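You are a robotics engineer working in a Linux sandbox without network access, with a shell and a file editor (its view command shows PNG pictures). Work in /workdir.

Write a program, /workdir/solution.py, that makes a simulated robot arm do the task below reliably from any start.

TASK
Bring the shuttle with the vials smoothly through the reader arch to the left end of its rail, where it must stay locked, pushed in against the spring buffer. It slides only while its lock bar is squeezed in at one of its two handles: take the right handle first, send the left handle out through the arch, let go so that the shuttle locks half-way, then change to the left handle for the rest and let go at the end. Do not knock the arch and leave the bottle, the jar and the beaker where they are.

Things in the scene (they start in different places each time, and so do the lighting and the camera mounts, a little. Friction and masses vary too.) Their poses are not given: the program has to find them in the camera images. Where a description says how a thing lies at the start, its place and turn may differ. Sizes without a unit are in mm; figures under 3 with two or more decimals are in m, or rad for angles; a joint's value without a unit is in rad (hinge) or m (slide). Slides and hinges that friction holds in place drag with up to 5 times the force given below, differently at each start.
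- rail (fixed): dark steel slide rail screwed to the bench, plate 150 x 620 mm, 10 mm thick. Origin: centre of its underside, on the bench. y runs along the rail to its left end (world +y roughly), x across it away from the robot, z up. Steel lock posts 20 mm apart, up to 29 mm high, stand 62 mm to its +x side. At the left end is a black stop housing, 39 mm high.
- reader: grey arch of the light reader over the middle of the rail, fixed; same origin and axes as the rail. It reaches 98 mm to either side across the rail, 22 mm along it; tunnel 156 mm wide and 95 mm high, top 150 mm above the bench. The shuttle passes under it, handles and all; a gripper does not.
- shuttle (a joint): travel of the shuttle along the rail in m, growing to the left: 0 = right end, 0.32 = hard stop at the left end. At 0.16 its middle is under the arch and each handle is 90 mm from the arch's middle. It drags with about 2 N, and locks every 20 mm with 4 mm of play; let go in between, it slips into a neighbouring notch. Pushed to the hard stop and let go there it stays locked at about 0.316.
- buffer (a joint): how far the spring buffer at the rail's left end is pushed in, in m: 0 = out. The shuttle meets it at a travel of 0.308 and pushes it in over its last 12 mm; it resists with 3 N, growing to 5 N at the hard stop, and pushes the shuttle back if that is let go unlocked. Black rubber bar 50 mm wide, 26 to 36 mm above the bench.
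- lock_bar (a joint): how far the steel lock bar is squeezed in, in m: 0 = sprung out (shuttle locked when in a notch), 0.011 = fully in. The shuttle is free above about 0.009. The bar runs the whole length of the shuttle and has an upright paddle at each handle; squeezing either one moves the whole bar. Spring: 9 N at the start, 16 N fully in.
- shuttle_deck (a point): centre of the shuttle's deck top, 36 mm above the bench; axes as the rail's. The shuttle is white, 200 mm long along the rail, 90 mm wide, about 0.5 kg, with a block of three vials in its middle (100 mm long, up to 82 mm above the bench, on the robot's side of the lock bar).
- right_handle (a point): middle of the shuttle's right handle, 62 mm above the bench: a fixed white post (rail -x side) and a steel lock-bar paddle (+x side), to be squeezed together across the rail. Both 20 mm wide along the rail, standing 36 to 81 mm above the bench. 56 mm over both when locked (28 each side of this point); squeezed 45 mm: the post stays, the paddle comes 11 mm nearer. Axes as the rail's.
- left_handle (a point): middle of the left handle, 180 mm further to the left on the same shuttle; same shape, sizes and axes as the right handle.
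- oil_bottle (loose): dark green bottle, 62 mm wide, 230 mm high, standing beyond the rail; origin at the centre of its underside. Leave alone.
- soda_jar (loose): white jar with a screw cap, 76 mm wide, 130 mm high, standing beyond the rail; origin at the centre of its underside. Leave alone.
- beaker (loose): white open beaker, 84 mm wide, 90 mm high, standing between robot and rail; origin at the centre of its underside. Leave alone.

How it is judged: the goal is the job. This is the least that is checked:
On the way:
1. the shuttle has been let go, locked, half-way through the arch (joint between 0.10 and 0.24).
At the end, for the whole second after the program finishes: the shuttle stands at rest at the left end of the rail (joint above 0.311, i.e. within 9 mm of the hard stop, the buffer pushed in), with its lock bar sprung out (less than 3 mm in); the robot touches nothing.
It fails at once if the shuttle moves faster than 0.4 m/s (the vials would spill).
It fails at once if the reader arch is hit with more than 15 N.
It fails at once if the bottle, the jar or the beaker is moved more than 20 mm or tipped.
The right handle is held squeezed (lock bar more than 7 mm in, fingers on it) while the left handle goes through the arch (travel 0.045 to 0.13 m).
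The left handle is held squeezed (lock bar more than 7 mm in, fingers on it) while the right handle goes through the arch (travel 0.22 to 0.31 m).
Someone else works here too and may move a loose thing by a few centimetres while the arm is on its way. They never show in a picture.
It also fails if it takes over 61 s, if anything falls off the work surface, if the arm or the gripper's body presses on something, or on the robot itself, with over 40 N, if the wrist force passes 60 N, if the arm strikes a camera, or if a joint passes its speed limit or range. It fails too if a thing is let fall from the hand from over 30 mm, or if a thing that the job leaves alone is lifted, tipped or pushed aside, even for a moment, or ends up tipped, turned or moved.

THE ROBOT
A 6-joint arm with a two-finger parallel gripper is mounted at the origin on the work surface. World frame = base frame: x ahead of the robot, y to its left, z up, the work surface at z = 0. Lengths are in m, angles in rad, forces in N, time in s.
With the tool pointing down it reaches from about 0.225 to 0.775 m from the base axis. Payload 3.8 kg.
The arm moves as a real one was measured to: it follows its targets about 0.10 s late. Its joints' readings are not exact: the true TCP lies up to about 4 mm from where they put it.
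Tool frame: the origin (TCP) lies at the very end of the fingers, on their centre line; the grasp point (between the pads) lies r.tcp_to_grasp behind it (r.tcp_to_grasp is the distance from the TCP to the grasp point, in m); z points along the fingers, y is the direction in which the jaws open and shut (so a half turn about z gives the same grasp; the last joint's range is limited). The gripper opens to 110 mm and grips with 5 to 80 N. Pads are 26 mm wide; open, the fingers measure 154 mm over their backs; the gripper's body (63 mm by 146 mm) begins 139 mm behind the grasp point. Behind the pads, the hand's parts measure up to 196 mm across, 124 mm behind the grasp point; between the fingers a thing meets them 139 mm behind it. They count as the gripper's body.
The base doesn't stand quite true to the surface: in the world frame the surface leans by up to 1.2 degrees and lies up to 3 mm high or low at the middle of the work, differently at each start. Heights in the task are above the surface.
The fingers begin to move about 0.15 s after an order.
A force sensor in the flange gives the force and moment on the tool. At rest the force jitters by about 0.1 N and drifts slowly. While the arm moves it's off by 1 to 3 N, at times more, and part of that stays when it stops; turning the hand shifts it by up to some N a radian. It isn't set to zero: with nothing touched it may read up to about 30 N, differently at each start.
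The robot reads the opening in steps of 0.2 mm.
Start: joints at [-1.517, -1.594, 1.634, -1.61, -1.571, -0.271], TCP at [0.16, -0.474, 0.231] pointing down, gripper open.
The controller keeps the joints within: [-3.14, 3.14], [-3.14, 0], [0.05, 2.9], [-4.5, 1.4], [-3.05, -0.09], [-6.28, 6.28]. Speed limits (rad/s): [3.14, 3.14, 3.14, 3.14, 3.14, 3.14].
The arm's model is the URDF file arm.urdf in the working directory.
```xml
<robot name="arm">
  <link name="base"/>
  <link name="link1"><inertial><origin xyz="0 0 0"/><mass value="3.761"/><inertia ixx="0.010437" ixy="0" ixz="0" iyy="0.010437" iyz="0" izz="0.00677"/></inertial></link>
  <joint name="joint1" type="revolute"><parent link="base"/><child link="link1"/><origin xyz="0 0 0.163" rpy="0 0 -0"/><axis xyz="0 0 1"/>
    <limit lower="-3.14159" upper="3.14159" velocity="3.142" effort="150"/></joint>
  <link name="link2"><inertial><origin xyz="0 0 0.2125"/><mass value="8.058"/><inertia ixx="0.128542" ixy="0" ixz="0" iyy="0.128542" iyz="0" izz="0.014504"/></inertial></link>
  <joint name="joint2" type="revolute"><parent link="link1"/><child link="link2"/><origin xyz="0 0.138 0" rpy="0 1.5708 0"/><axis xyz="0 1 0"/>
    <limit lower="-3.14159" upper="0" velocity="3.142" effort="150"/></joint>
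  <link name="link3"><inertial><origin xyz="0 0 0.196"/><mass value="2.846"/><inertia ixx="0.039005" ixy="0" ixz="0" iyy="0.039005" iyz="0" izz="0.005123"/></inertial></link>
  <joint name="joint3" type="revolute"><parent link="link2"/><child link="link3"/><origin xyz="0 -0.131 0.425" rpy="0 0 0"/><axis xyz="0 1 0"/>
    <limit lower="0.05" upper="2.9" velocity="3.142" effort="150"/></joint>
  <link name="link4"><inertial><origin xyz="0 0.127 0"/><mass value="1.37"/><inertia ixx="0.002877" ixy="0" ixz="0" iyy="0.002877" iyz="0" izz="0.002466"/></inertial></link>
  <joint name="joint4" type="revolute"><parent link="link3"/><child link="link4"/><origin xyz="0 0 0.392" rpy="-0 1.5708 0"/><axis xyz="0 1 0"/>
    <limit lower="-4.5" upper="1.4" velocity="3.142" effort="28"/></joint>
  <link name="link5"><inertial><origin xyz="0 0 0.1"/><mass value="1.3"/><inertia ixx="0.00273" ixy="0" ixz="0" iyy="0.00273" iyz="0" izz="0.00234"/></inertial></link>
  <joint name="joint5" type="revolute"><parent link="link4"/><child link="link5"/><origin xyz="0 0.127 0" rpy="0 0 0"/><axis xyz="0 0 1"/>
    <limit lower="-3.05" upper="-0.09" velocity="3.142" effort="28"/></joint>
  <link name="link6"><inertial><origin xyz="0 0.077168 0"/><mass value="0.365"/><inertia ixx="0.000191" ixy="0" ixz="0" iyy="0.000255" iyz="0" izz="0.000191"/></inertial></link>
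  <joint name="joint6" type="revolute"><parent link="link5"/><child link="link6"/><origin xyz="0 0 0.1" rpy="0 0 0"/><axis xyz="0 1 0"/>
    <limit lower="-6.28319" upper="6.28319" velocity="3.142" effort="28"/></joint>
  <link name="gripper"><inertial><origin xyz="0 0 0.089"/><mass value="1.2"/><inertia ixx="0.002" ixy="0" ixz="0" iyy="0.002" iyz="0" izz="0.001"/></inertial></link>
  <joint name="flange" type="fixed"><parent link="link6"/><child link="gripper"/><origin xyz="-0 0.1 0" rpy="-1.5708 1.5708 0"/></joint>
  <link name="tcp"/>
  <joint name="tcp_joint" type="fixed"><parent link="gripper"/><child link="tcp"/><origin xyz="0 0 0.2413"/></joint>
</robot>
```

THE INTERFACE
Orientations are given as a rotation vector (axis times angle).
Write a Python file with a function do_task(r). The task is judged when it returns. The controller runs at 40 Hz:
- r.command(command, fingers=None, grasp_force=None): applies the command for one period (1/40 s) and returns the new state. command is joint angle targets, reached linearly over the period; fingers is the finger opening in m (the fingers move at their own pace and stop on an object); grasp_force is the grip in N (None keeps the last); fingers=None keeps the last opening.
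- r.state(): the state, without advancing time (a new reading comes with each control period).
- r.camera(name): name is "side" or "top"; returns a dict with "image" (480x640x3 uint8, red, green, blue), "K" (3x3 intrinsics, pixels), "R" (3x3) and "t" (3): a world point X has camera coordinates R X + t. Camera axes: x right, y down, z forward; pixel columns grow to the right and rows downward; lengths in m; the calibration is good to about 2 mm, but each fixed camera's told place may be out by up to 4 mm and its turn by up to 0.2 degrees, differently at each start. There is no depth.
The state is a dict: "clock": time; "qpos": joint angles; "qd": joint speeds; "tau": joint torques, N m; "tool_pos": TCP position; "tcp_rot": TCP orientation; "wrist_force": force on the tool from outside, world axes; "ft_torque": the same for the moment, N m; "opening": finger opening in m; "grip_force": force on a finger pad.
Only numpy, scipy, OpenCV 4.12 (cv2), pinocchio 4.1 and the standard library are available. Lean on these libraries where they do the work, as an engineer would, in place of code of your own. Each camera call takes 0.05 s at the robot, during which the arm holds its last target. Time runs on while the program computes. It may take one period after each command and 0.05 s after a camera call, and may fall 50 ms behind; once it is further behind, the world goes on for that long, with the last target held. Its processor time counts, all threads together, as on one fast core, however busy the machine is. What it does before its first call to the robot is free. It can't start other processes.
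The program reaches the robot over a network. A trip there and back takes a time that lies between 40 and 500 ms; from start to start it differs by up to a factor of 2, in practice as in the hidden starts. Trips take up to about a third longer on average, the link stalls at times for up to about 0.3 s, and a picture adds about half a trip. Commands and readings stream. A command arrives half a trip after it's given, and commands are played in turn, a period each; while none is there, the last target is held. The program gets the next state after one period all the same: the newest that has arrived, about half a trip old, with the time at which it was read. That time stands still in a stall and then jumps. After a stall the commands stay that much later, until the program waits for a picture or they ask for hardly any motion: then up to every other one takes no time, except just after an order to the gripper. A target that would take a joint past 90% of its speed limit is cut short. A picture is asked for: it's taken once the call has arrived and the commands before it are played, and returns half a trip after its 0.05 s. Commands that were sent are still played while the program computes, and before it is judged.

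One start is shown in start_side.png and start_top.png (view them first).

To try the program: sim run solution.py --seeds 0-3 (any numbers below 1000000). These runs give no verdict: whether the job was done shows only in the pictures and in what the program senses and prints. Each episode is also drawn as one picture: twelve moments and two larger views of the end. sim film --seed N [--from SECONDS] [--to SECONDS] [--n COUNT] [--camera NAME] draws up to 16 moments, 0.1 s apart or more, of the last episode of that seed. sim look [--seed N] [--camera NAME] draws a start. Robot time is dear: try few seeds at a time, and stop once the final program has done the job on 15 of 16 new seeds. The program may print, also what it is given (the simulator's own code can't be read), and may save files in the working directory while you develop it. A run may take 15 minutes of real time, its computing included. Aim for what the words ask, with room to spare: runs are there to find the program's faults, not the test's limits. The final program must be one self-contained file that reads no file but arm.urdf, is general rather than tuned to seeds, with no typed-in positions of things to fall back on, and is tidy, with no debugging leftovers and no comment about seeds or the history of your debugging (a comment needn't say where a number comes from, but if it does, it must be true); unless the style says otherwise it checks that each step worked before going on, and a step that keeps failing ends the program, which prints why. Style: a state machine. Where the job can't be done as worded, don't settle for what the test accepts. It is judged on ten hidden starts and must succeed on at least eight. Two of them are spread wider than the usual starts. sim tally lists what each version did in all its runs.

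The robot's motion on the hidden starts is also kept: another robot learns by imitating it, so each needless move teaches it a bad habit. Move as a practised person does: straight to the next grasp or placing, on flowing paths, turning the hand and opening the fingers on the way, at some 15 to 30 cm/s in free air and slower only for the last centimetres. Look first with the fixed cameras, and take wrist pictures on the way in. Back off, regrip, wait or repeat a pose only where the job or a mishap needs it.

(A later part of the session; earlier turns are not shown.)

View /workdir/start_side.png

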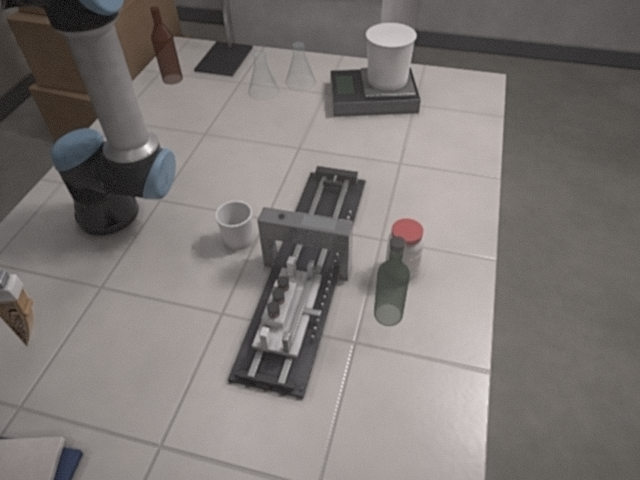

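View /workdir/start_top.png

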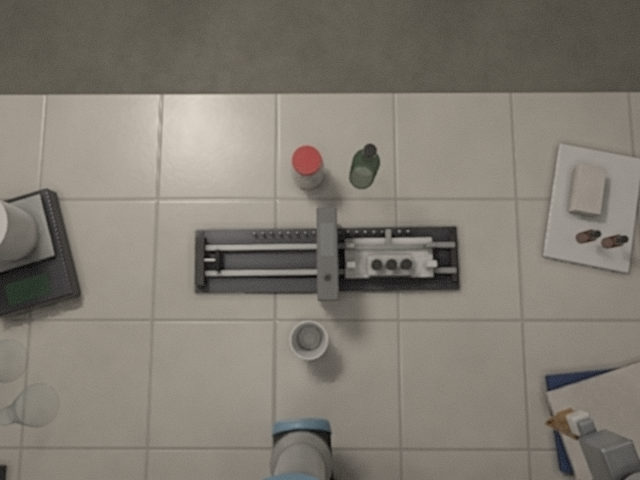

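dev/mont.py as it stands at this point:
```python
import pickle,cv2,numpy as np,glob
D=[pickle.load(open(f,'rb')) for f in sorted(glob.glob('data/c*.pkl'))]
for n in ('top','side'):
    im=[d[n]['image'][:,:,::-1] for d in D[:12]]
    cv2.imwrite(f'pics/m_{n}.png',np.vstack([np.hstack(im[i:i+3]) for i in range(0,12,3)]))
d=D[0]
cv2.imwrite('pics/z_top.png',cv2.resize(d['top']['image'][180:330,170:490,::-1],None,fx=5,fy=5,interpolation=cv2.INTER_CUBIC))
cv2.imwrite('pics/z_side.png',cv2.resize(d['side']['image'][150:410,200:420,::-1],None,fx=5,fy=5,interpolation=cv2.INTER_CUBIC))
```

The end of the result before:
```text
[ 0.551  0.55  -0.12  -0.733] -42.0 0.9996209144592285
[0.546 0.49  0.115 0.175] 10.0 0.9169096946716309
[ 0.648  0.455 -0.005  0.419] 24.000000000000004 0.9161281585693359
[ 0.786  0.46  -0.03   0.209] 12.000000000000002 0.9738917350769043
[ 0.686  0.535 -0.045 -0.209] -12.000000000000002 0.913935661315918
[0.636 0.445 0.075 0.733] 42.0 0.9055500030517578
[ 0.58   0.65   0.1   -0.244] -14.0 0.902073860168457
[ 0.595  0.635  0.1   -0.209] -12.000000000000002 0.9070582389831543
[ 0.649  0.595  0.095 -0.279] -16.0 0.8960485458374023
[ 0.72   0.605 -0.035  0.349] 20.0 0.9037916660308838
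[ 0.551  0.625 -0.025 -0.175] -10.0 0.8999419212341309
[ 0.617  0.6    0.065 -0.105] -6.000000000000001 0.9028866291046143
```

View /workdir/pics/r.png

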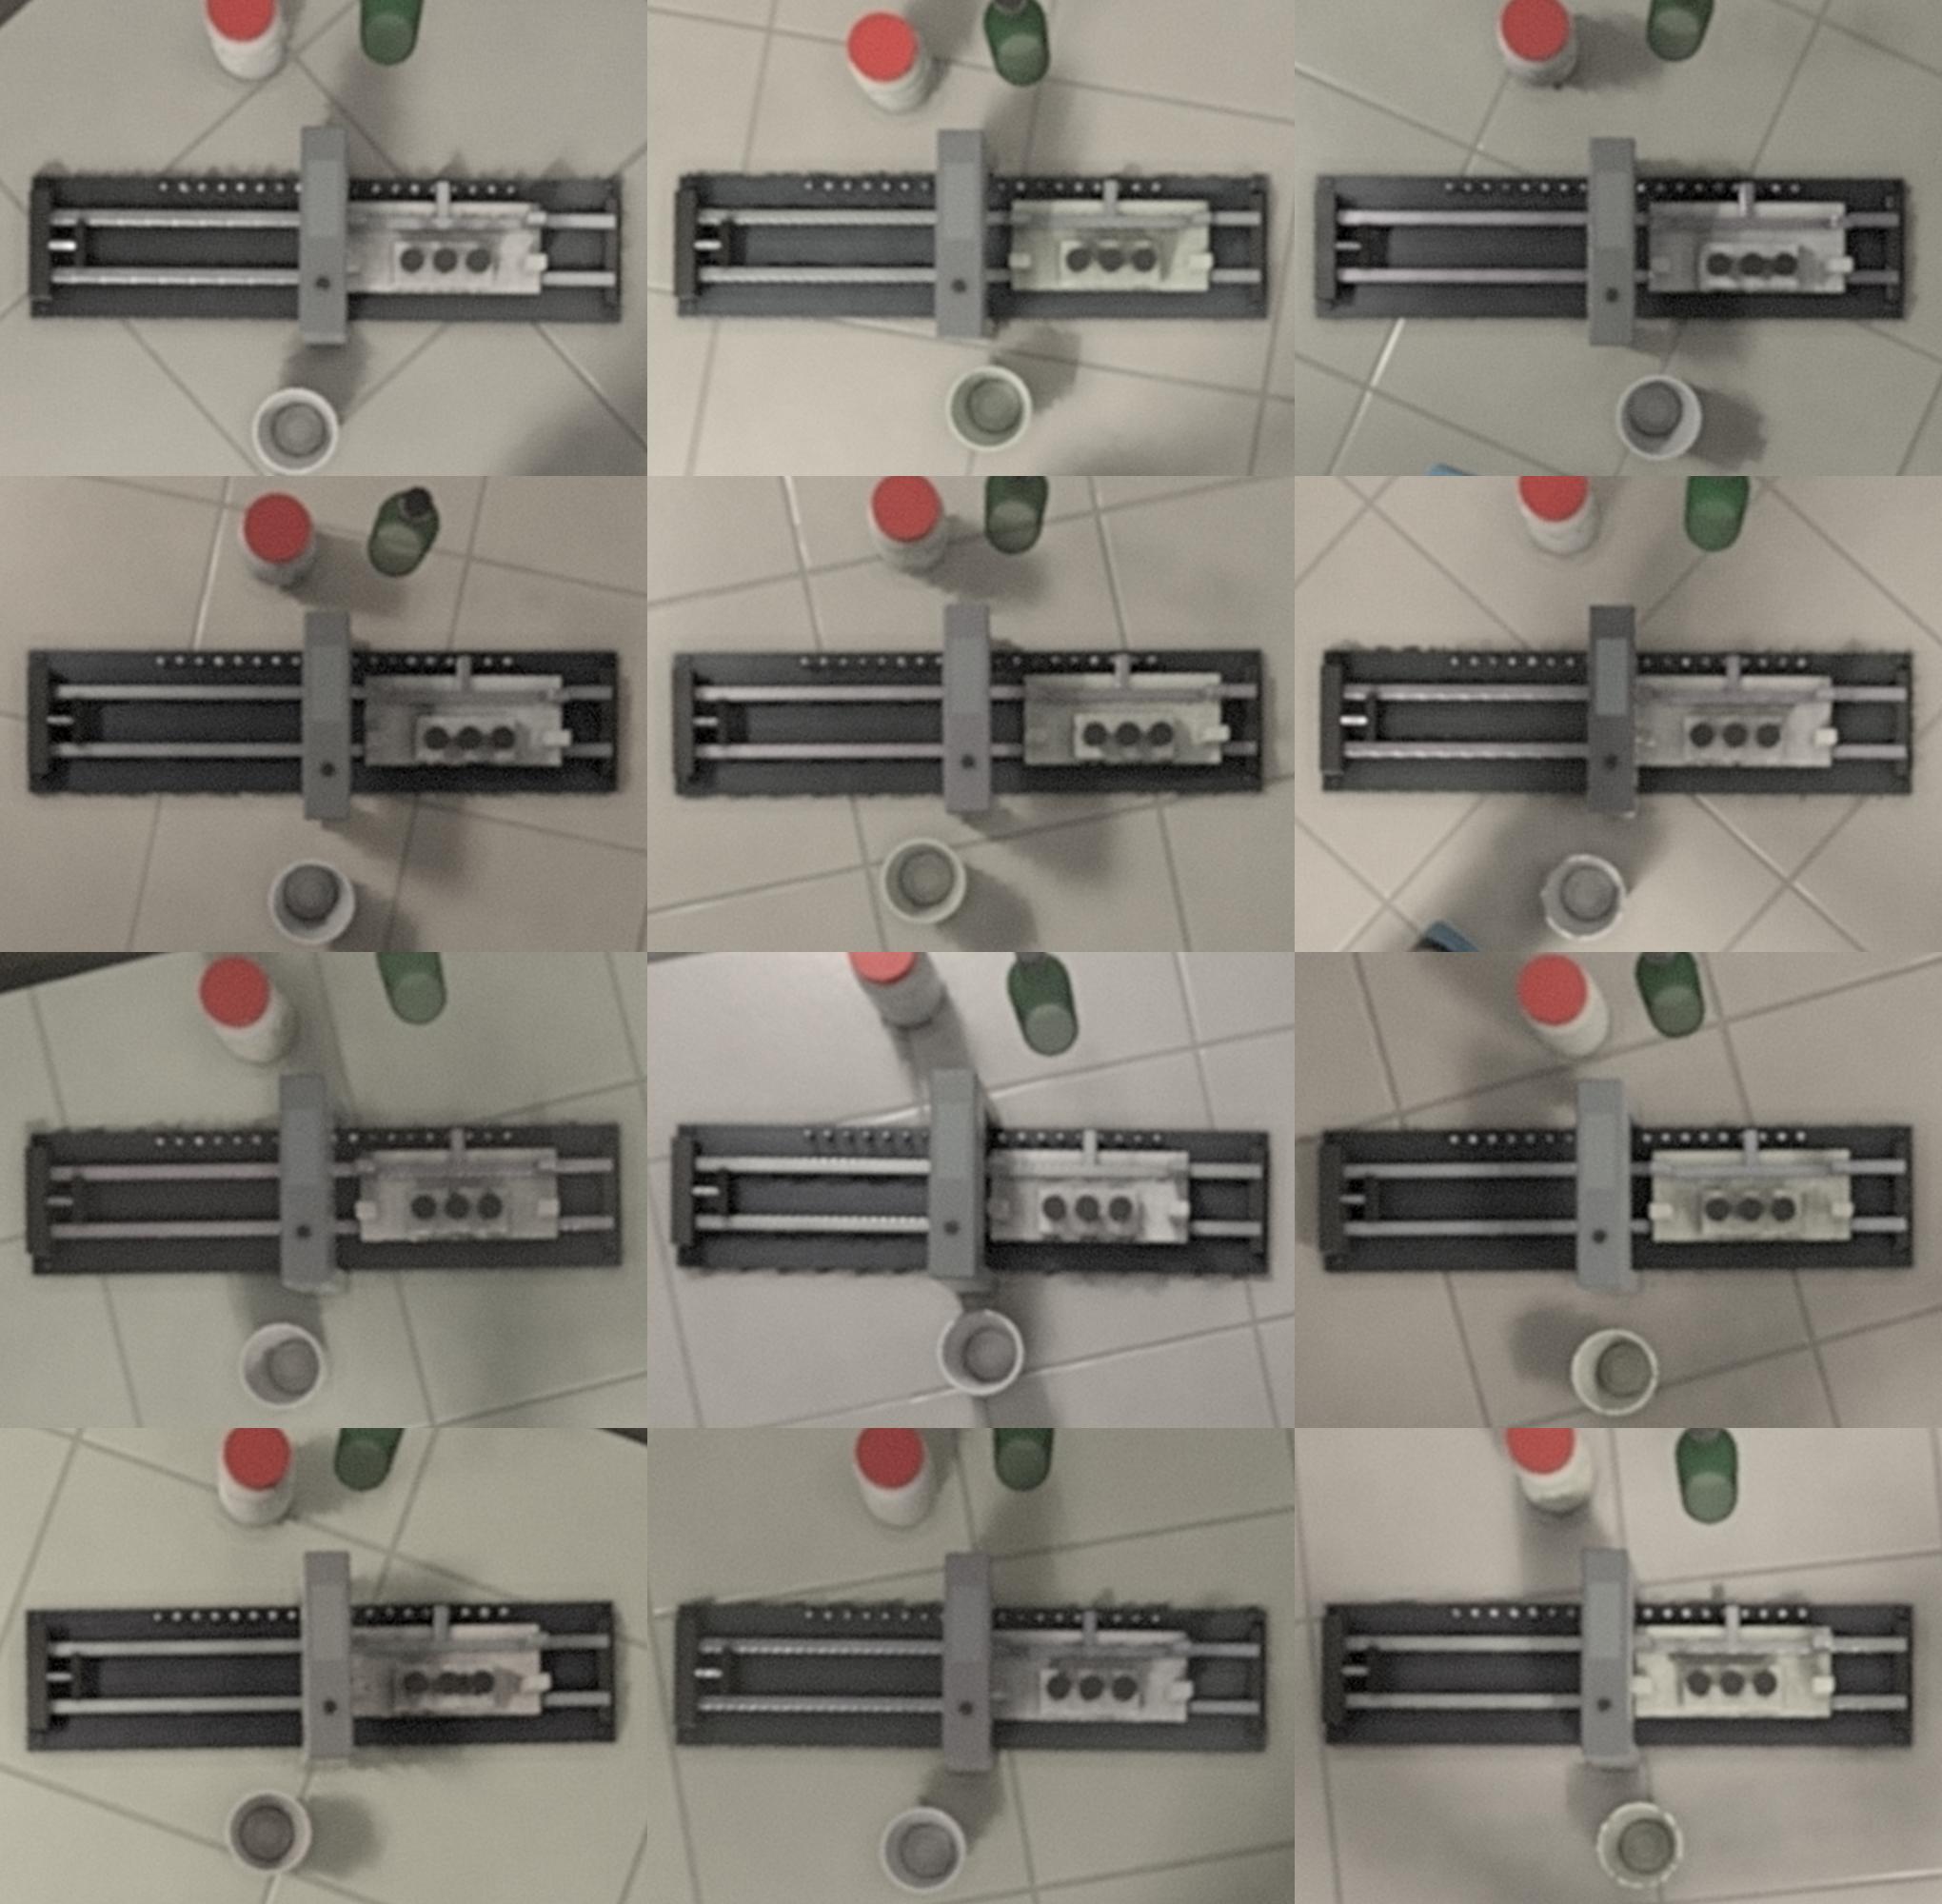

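```bash
cd /workdir; cat > dev/vis.py <<'E'
import cv2, numpy as np
from scipy.optimize import least_squares
from scipy.spatial.transform import Rotation
from scipy.ndimage import map_coordinates

def project(c,P):
    p=(P@c['R'].T+c['t'])@c['K'].T
    return p[...,:2]/p[...,2:]
def sample(img,uv):
    uv=uv.astype(np.float32)
    return cv2.remap(img,uv[...,0],uv[...,1],cv2.INTER_LINEAR,borderMode=cv2.BORDER_REPLICATE)
def grey(c):
    return cv2.GaussianBlur(c['image'].astype(np.float32).mean(2),(0,0),0.6)
def coarse(c):
    g=np.log(cv2.GaussianBlur(grey(c),(0,0),1.5)+10)
    st=.008
    xs=np.arange(-.1,1.2,st); ys=np.arange(-.7,.7,st)
    X,Y=np.meshgrid(xs,ys,indexing='ij')
    m=sample(g,project(c,np.stack([X,Y,0*X+.01],-1)))
    n=44;k=np.arange(-n,n+1)*st
    U,V=np.meshgrid(k,k,indexing='ij')
    best=(-9,)
    for a in np.radians(np.arange(-81,82,3)):
        x=np.abs(np.cos(a)*U+np.sin(a)*V); y=np.abs(-np.sin(a)*U+np.cos(a)*V)
        d=np.maximum(x-.075,y-.31)
        o=(d>0)&(d<.024); i=(d<0)&(d>-.024)
        s=cv2.matchTemplate(m,(o/o.sum()-i/i.sum()).astype(np.float32),cv2.TM_CCORR)
        _,v,_,(j,i)=cv2.minMaxLoc(s)
        if v>best[0]: best=(v,xs[i+n],ys[j+n],a)
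    return best
def rot(p): return Rotation.from_euler('ZYX',[p[3],p[4],p[5]]).as_matrix()
def world(p,P): return P@rot(p).T+p[:3]
CAPX=-.018
def travel(c,p):
    g=np.log(grey(c)+10)
    s=np.arange(-.02,.34,.001)
    a=np.linspace(0,2*np.pi,12,endpoint=False); ring=np.stack([np.cos(a),np.sin(a),0*a],-1)
    best=[]
    for dx in np.arange(-.006,.0061,.002):
        C=np.array([[CAPX+dx,y,.082] for y in (-.032,0,.032)])
        def m(r):
            P=(C[:,None]+r*ring).reshape(-1,3)[None]+np.stack([0*s,s-.16,0*s],-1)[:,None]
            return sample(g,project(c,world(p,P))).reshape(len(s),3,-1).mean(2)
        sc=(m(.0155)-m(.006)).min(1)
        best.append((sc.max(),s[sc.argmax()],dx))
    return max(best)
def seg(a,b,n,sign,on=0,step=.008):
    a,b=np.array(a,float),np.array(b,float); k=max(2,int(np.linalg.norm(b-a)/step))
    P=np.linspace(a,b,k); return np.c_[P,np.tile((b-a)/np.linalg.norm(b-a),(k,1)),np.tile(n,(k,1)),np.full(k,sign),np.full(k,on)]
def edges(eye,s):
    E={}
    for sx in (-1,1):
        z=0 if eye[0]*sx>.075 else .01
        E['plate x%d'%sx]=seg((sx*.075,-.3,z),(sx*.075,.29,z),(sx,0,0),1)
        z=0 if eye[1]*sx>.31 else .01
        E['plate y%d'%sx]=seg((-.07,sx*.31,z),(.07,sx*.31,z),(0,sx,0),1,step=.005)
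        E['arch x%d'%sx]=seg((sx*.098,-.018,.15),(sx*.098,.018,.15),(sx,0,0),0,step=.004)
        E['arch y%d'%sx]=seg((-.092,sx*.022,.15),(.092,sx*.022,.15),(0,sx,0),0,step=.006)
    return E
def blocked(eye,P,boxes):
    out=np.zeros(len(P),bool); d=eye-P
    for lo,hi in boxes:
        t0,t1=(np.array(lo)-P)/d,(np.array(hi)-P)/d
        out|=np.maximum(np.minimum(t0,t1).max(1),0)<np.maximum(t0,t1).min(1)
    return out
def measure(c,g,p,E,reach):
    P=world(p,E[:,:3]); R=rot(p)
    u=project(c,P); t=project(c,P+1e-3*E[:,3:6]@R.T)-u
    n=np.c_[-t[:,1],t[:,0]]; n/=np.linalg.norm(n,axis=1)[:,None]
    n*=np.sign(((project(c,P+1e-3*E[:,6:9]@R.T)-u)*n).sum(1))[:,None]
    k=np.arange(-reach-.5,reach+.51,.25)
    tt=np.c_[-n[:,1],n[:,0]]
    pr=sum(sample(g,u[:,None]+k[:,None]*n[:,None]+o*tt[:,None]) for o in (-1,0,1))/3
    d=pr[:,4:]-pr[:,:-4]; d=np.where(E[:,9:10]==0,np.abs(d),d*E[:,9:10])
    d=cv2.GaussianBlur(d,(7,1),1.5)
    j=d.argmax(1); ok=(j>0)&(j<d.shape[1]-1)&(d.max(1)>4)
    return u+k[j+2][:,None]*n,n,ok
def fit(cams,p0,s):
    x=np.r_[p0,np.zeros(6)]
    G=[grey(c) for c in cams]
    def moved(c,o): return dict(c,t=c['t']-c['R']@o)
    for reach in (6,4,2.5,2):
        obs=[]
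        for i,c in enumerate(cams):
            c2=moved(c,x[6+3*i:9+3*i])
            eye=rot(x).T@(-c2['R'].T@c2['t']-x[:3])
            Ed=edges(eye,s); E=np.vstack(list(Ed.values())); names=np.concatenate([[k]*len(v) for k,v in Ed.items()])
            low=E[:,2]<.1
            bl=low&blocked(eye,E[:,:3],[((-.103,-.027,0),(.103,.027,.155)),((-.045,s-.265,.02),(.045,s-.055,.085)),((-.06,.285,0),(.06,.315,.04))])
            E,names=E[~bl],names[~bl]
            u,n,ok=measure(c2,G[i],x,E,reach)
            obs.append((E[ok],u[ok],n[ok],names[ok]))
        def res(x):
            r=[((project(moved(c,x[6+3*i:9+3*i]),world(x,o[0][:,:3]))-o[1])*o[2]).sum(1) for i,(c,o) in enumerate(zip(cams,obs))]
            return np.r_[np.concatenate(r),x[2]/.004*.5,x[4:6]/.012*.5,x[6:]/.003*.5]
        x=least_squares(res,x,loss='soft_l1' if reach>3 else 'cauchy',f_scale=.5,x_scale=.01,max_nfev=12).x
    r=res(x); k=0; st={}
    for i,o in enumerate(obs):
        for nm in np.unique(o[3]): st[i,str(nm)]=np.median(r[k:k+len(o[0])][o[3]==nm])
        k+=len(o[0])
    return x,obs,st
if __name__=='__main__':
    import pickle,glob,time
    D=[pickle.load(open(f,'rb')) for f in sorted(glob.glob('data/c*.pkl'))]
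    out=[];S={}
    for d in D:
        t=time.time(); b=coarse(d['top']); t1=time.time()
        x,obs,st=fit([d['top'],d['side']],np.array([b[1],b[2],0,b[3],0,0]),.02)
        print(np.round(x[:3]*1e3,1),np.round(np.degrees(x[3:6]),2),np.round(x[6:]*1e3,1),np.round(travel(dict(d['top'],t=d['top']['t']-d['top']['R']@x[6:9]),x),4),round(t1-t,2),round(time.time()-t1,2))
        out.append(x)
        for k,v in st.items(): S.setdefault(k,[]).append(v)
    for k,v in S.items(): print(k,np.round(np.mean(v),2),np.round(np.std(v),2))
    pickle.dump(out,open('data/poses.pk','wb'))
    rows=[]
    for z in (.02,.036,.082):
        acc=0
        for d,x in zip(D,out):
            U,V=np.meshgrid(np.arange(.1,-.1,-.0004),np.arange(.33,-.33,-.0004),indexing='ij')
            c=dict(d['top'],t=d['top']['t']-d['top']['R']@x[6:9])
            s=travel(c,x)[1]
            acc=acc+sample(grey(c),project(c,world(x,np.stack([U,V+(s if z>.03 else 0),0*U+z],-1))))
        rows.append(acc/len(D)*1.4)
    im=cv2.cvtColor(np.clip(np.vstack(rows),0,255).astype(np.uint8),cv2.COLOR_GRAY2BGR)
    im[::25,::25]=(0,0,255); im[250::500,::5]=(0,255,0); im[::5,825]=(0,255,0); im[::5,1225]=(0,255,0)
    cv2.imwrite('pics/avg.png',im)
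E
python3 dev/vis.py
```

View /workdir/pics/avg.png

```text
[ 545.9 -122.6    2.2] [-42.46   0.21   0.44] [-1.7 -1.3  0.6  1.7  1.3 -3.4] [ 0.5539  0.041  -0.002 ] 0.39 0.12
[492.9 109.9  -1.8] [ 9.62  1.09 -0.1 ] [ 1.4 -3.4 -0.5 -1.4  2.6  1.7] [ 0.5312  0.016  -0.002 ] 0.39 0.13
[ 4.52e+02  1.50e+00 -4.00e-01] [23.86 -0.39  0.61] [ 0.1 -1.   2.9 -0.1  1.  -1.6] [0.6417 0.02   0.    ] 0.4 0.12
[460.9 -26.6  -0. ] [12.06 -0.45  0.64] [-0.5  2.2 -1.5  0.5 -2.2  6.1] [0.6656 0.017  0.    ] 0.4 0.12
[537.4 -39.8  -2. ] [-11.63  -1.37   0.18] [ 0.3  2.3 -0.1 -0.3 -2.3  7.3] [0.6296 0.     0.    ] 0.39 0.13
[445.4  78.2  -1.6] [ 4.173e+01  3.400e-01 -4.000e-02] [-0.7  1.4  1.2  0.7 -1.4 -0.3] [0.6334 0.04   0.    ] 0.4 0.11
[ 6.508e+02  1.062e+02 -6.000e-01] [-13.23   0.29  -0.13] [ 0.6  8.2 -1.2 -0.6 -1.1  5. ] [ 0.5214  0.019  -0.002 ] 0.39 0.12
[633.6  99.7   1.2] [-12.46  -0.72   0.97] [-0.9  2.4 -3.1  0.9 -2.4  0.9] [0.5829 0.037  0.    ] 0.39 0.12
[594.9  96.5  -2. ] [-15.55   0.37   0.  ] [-1.6  1.1 -0.3  1.6 -1.1  6.1] [ 0.5678  0.02   -0.002 ] 0.38 0.11
[597.7 -32.6  -1.9] [20.83  0.45 -1.39] [-7.3 -1.3  6.7  1.2  1.3 -0.2] [ 0.4874  0.037  -0.002 ] 0.38 0.12
[621.8 -22.6   1.5] [-10.64   0.57   0.3 ] [-1.7  2.4  0.8  1.7 -2.4 -2.4] [ 0.6026  0.038  -0.002 ] 0.39 0.13
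[604.5  66.3  -4. ] [-6.2  -0.38 -0.25] [ 1.7  1.1  0.9 -1.7 -1.1  0.3] [ 0.6016  0.041  -0.002 ] 0.39 0.12
(0, 'arch x-1') 0.12 0.43
(0, 'arch x1') 0.02 0.24
(0, 'arch y-1') 0.21 0.36
(0, 'arch y1') 0.01 0.23
(0, 'plate x-1') -0.0 0.08
(0, 'plate x1') -0.05 0.15
(0, 'plate y-1') -0.01 0.02
(0, 'plate y1') 0.11 0.44
(1, 'arch x-1') 0.45 0.53
(1, 'arch x1') 0.08 0.5
(1, 'arch y-1') 0.09 0.15
(1, 'arch y1') 0.19 0.4
(1, 'plate x-1') 0.01 0.29
(1, 'plate x1') -0.06 0.31
(1, 'plate y-1') -0.05 0.07
(1, 'plate y1') -0.24 0.37
```

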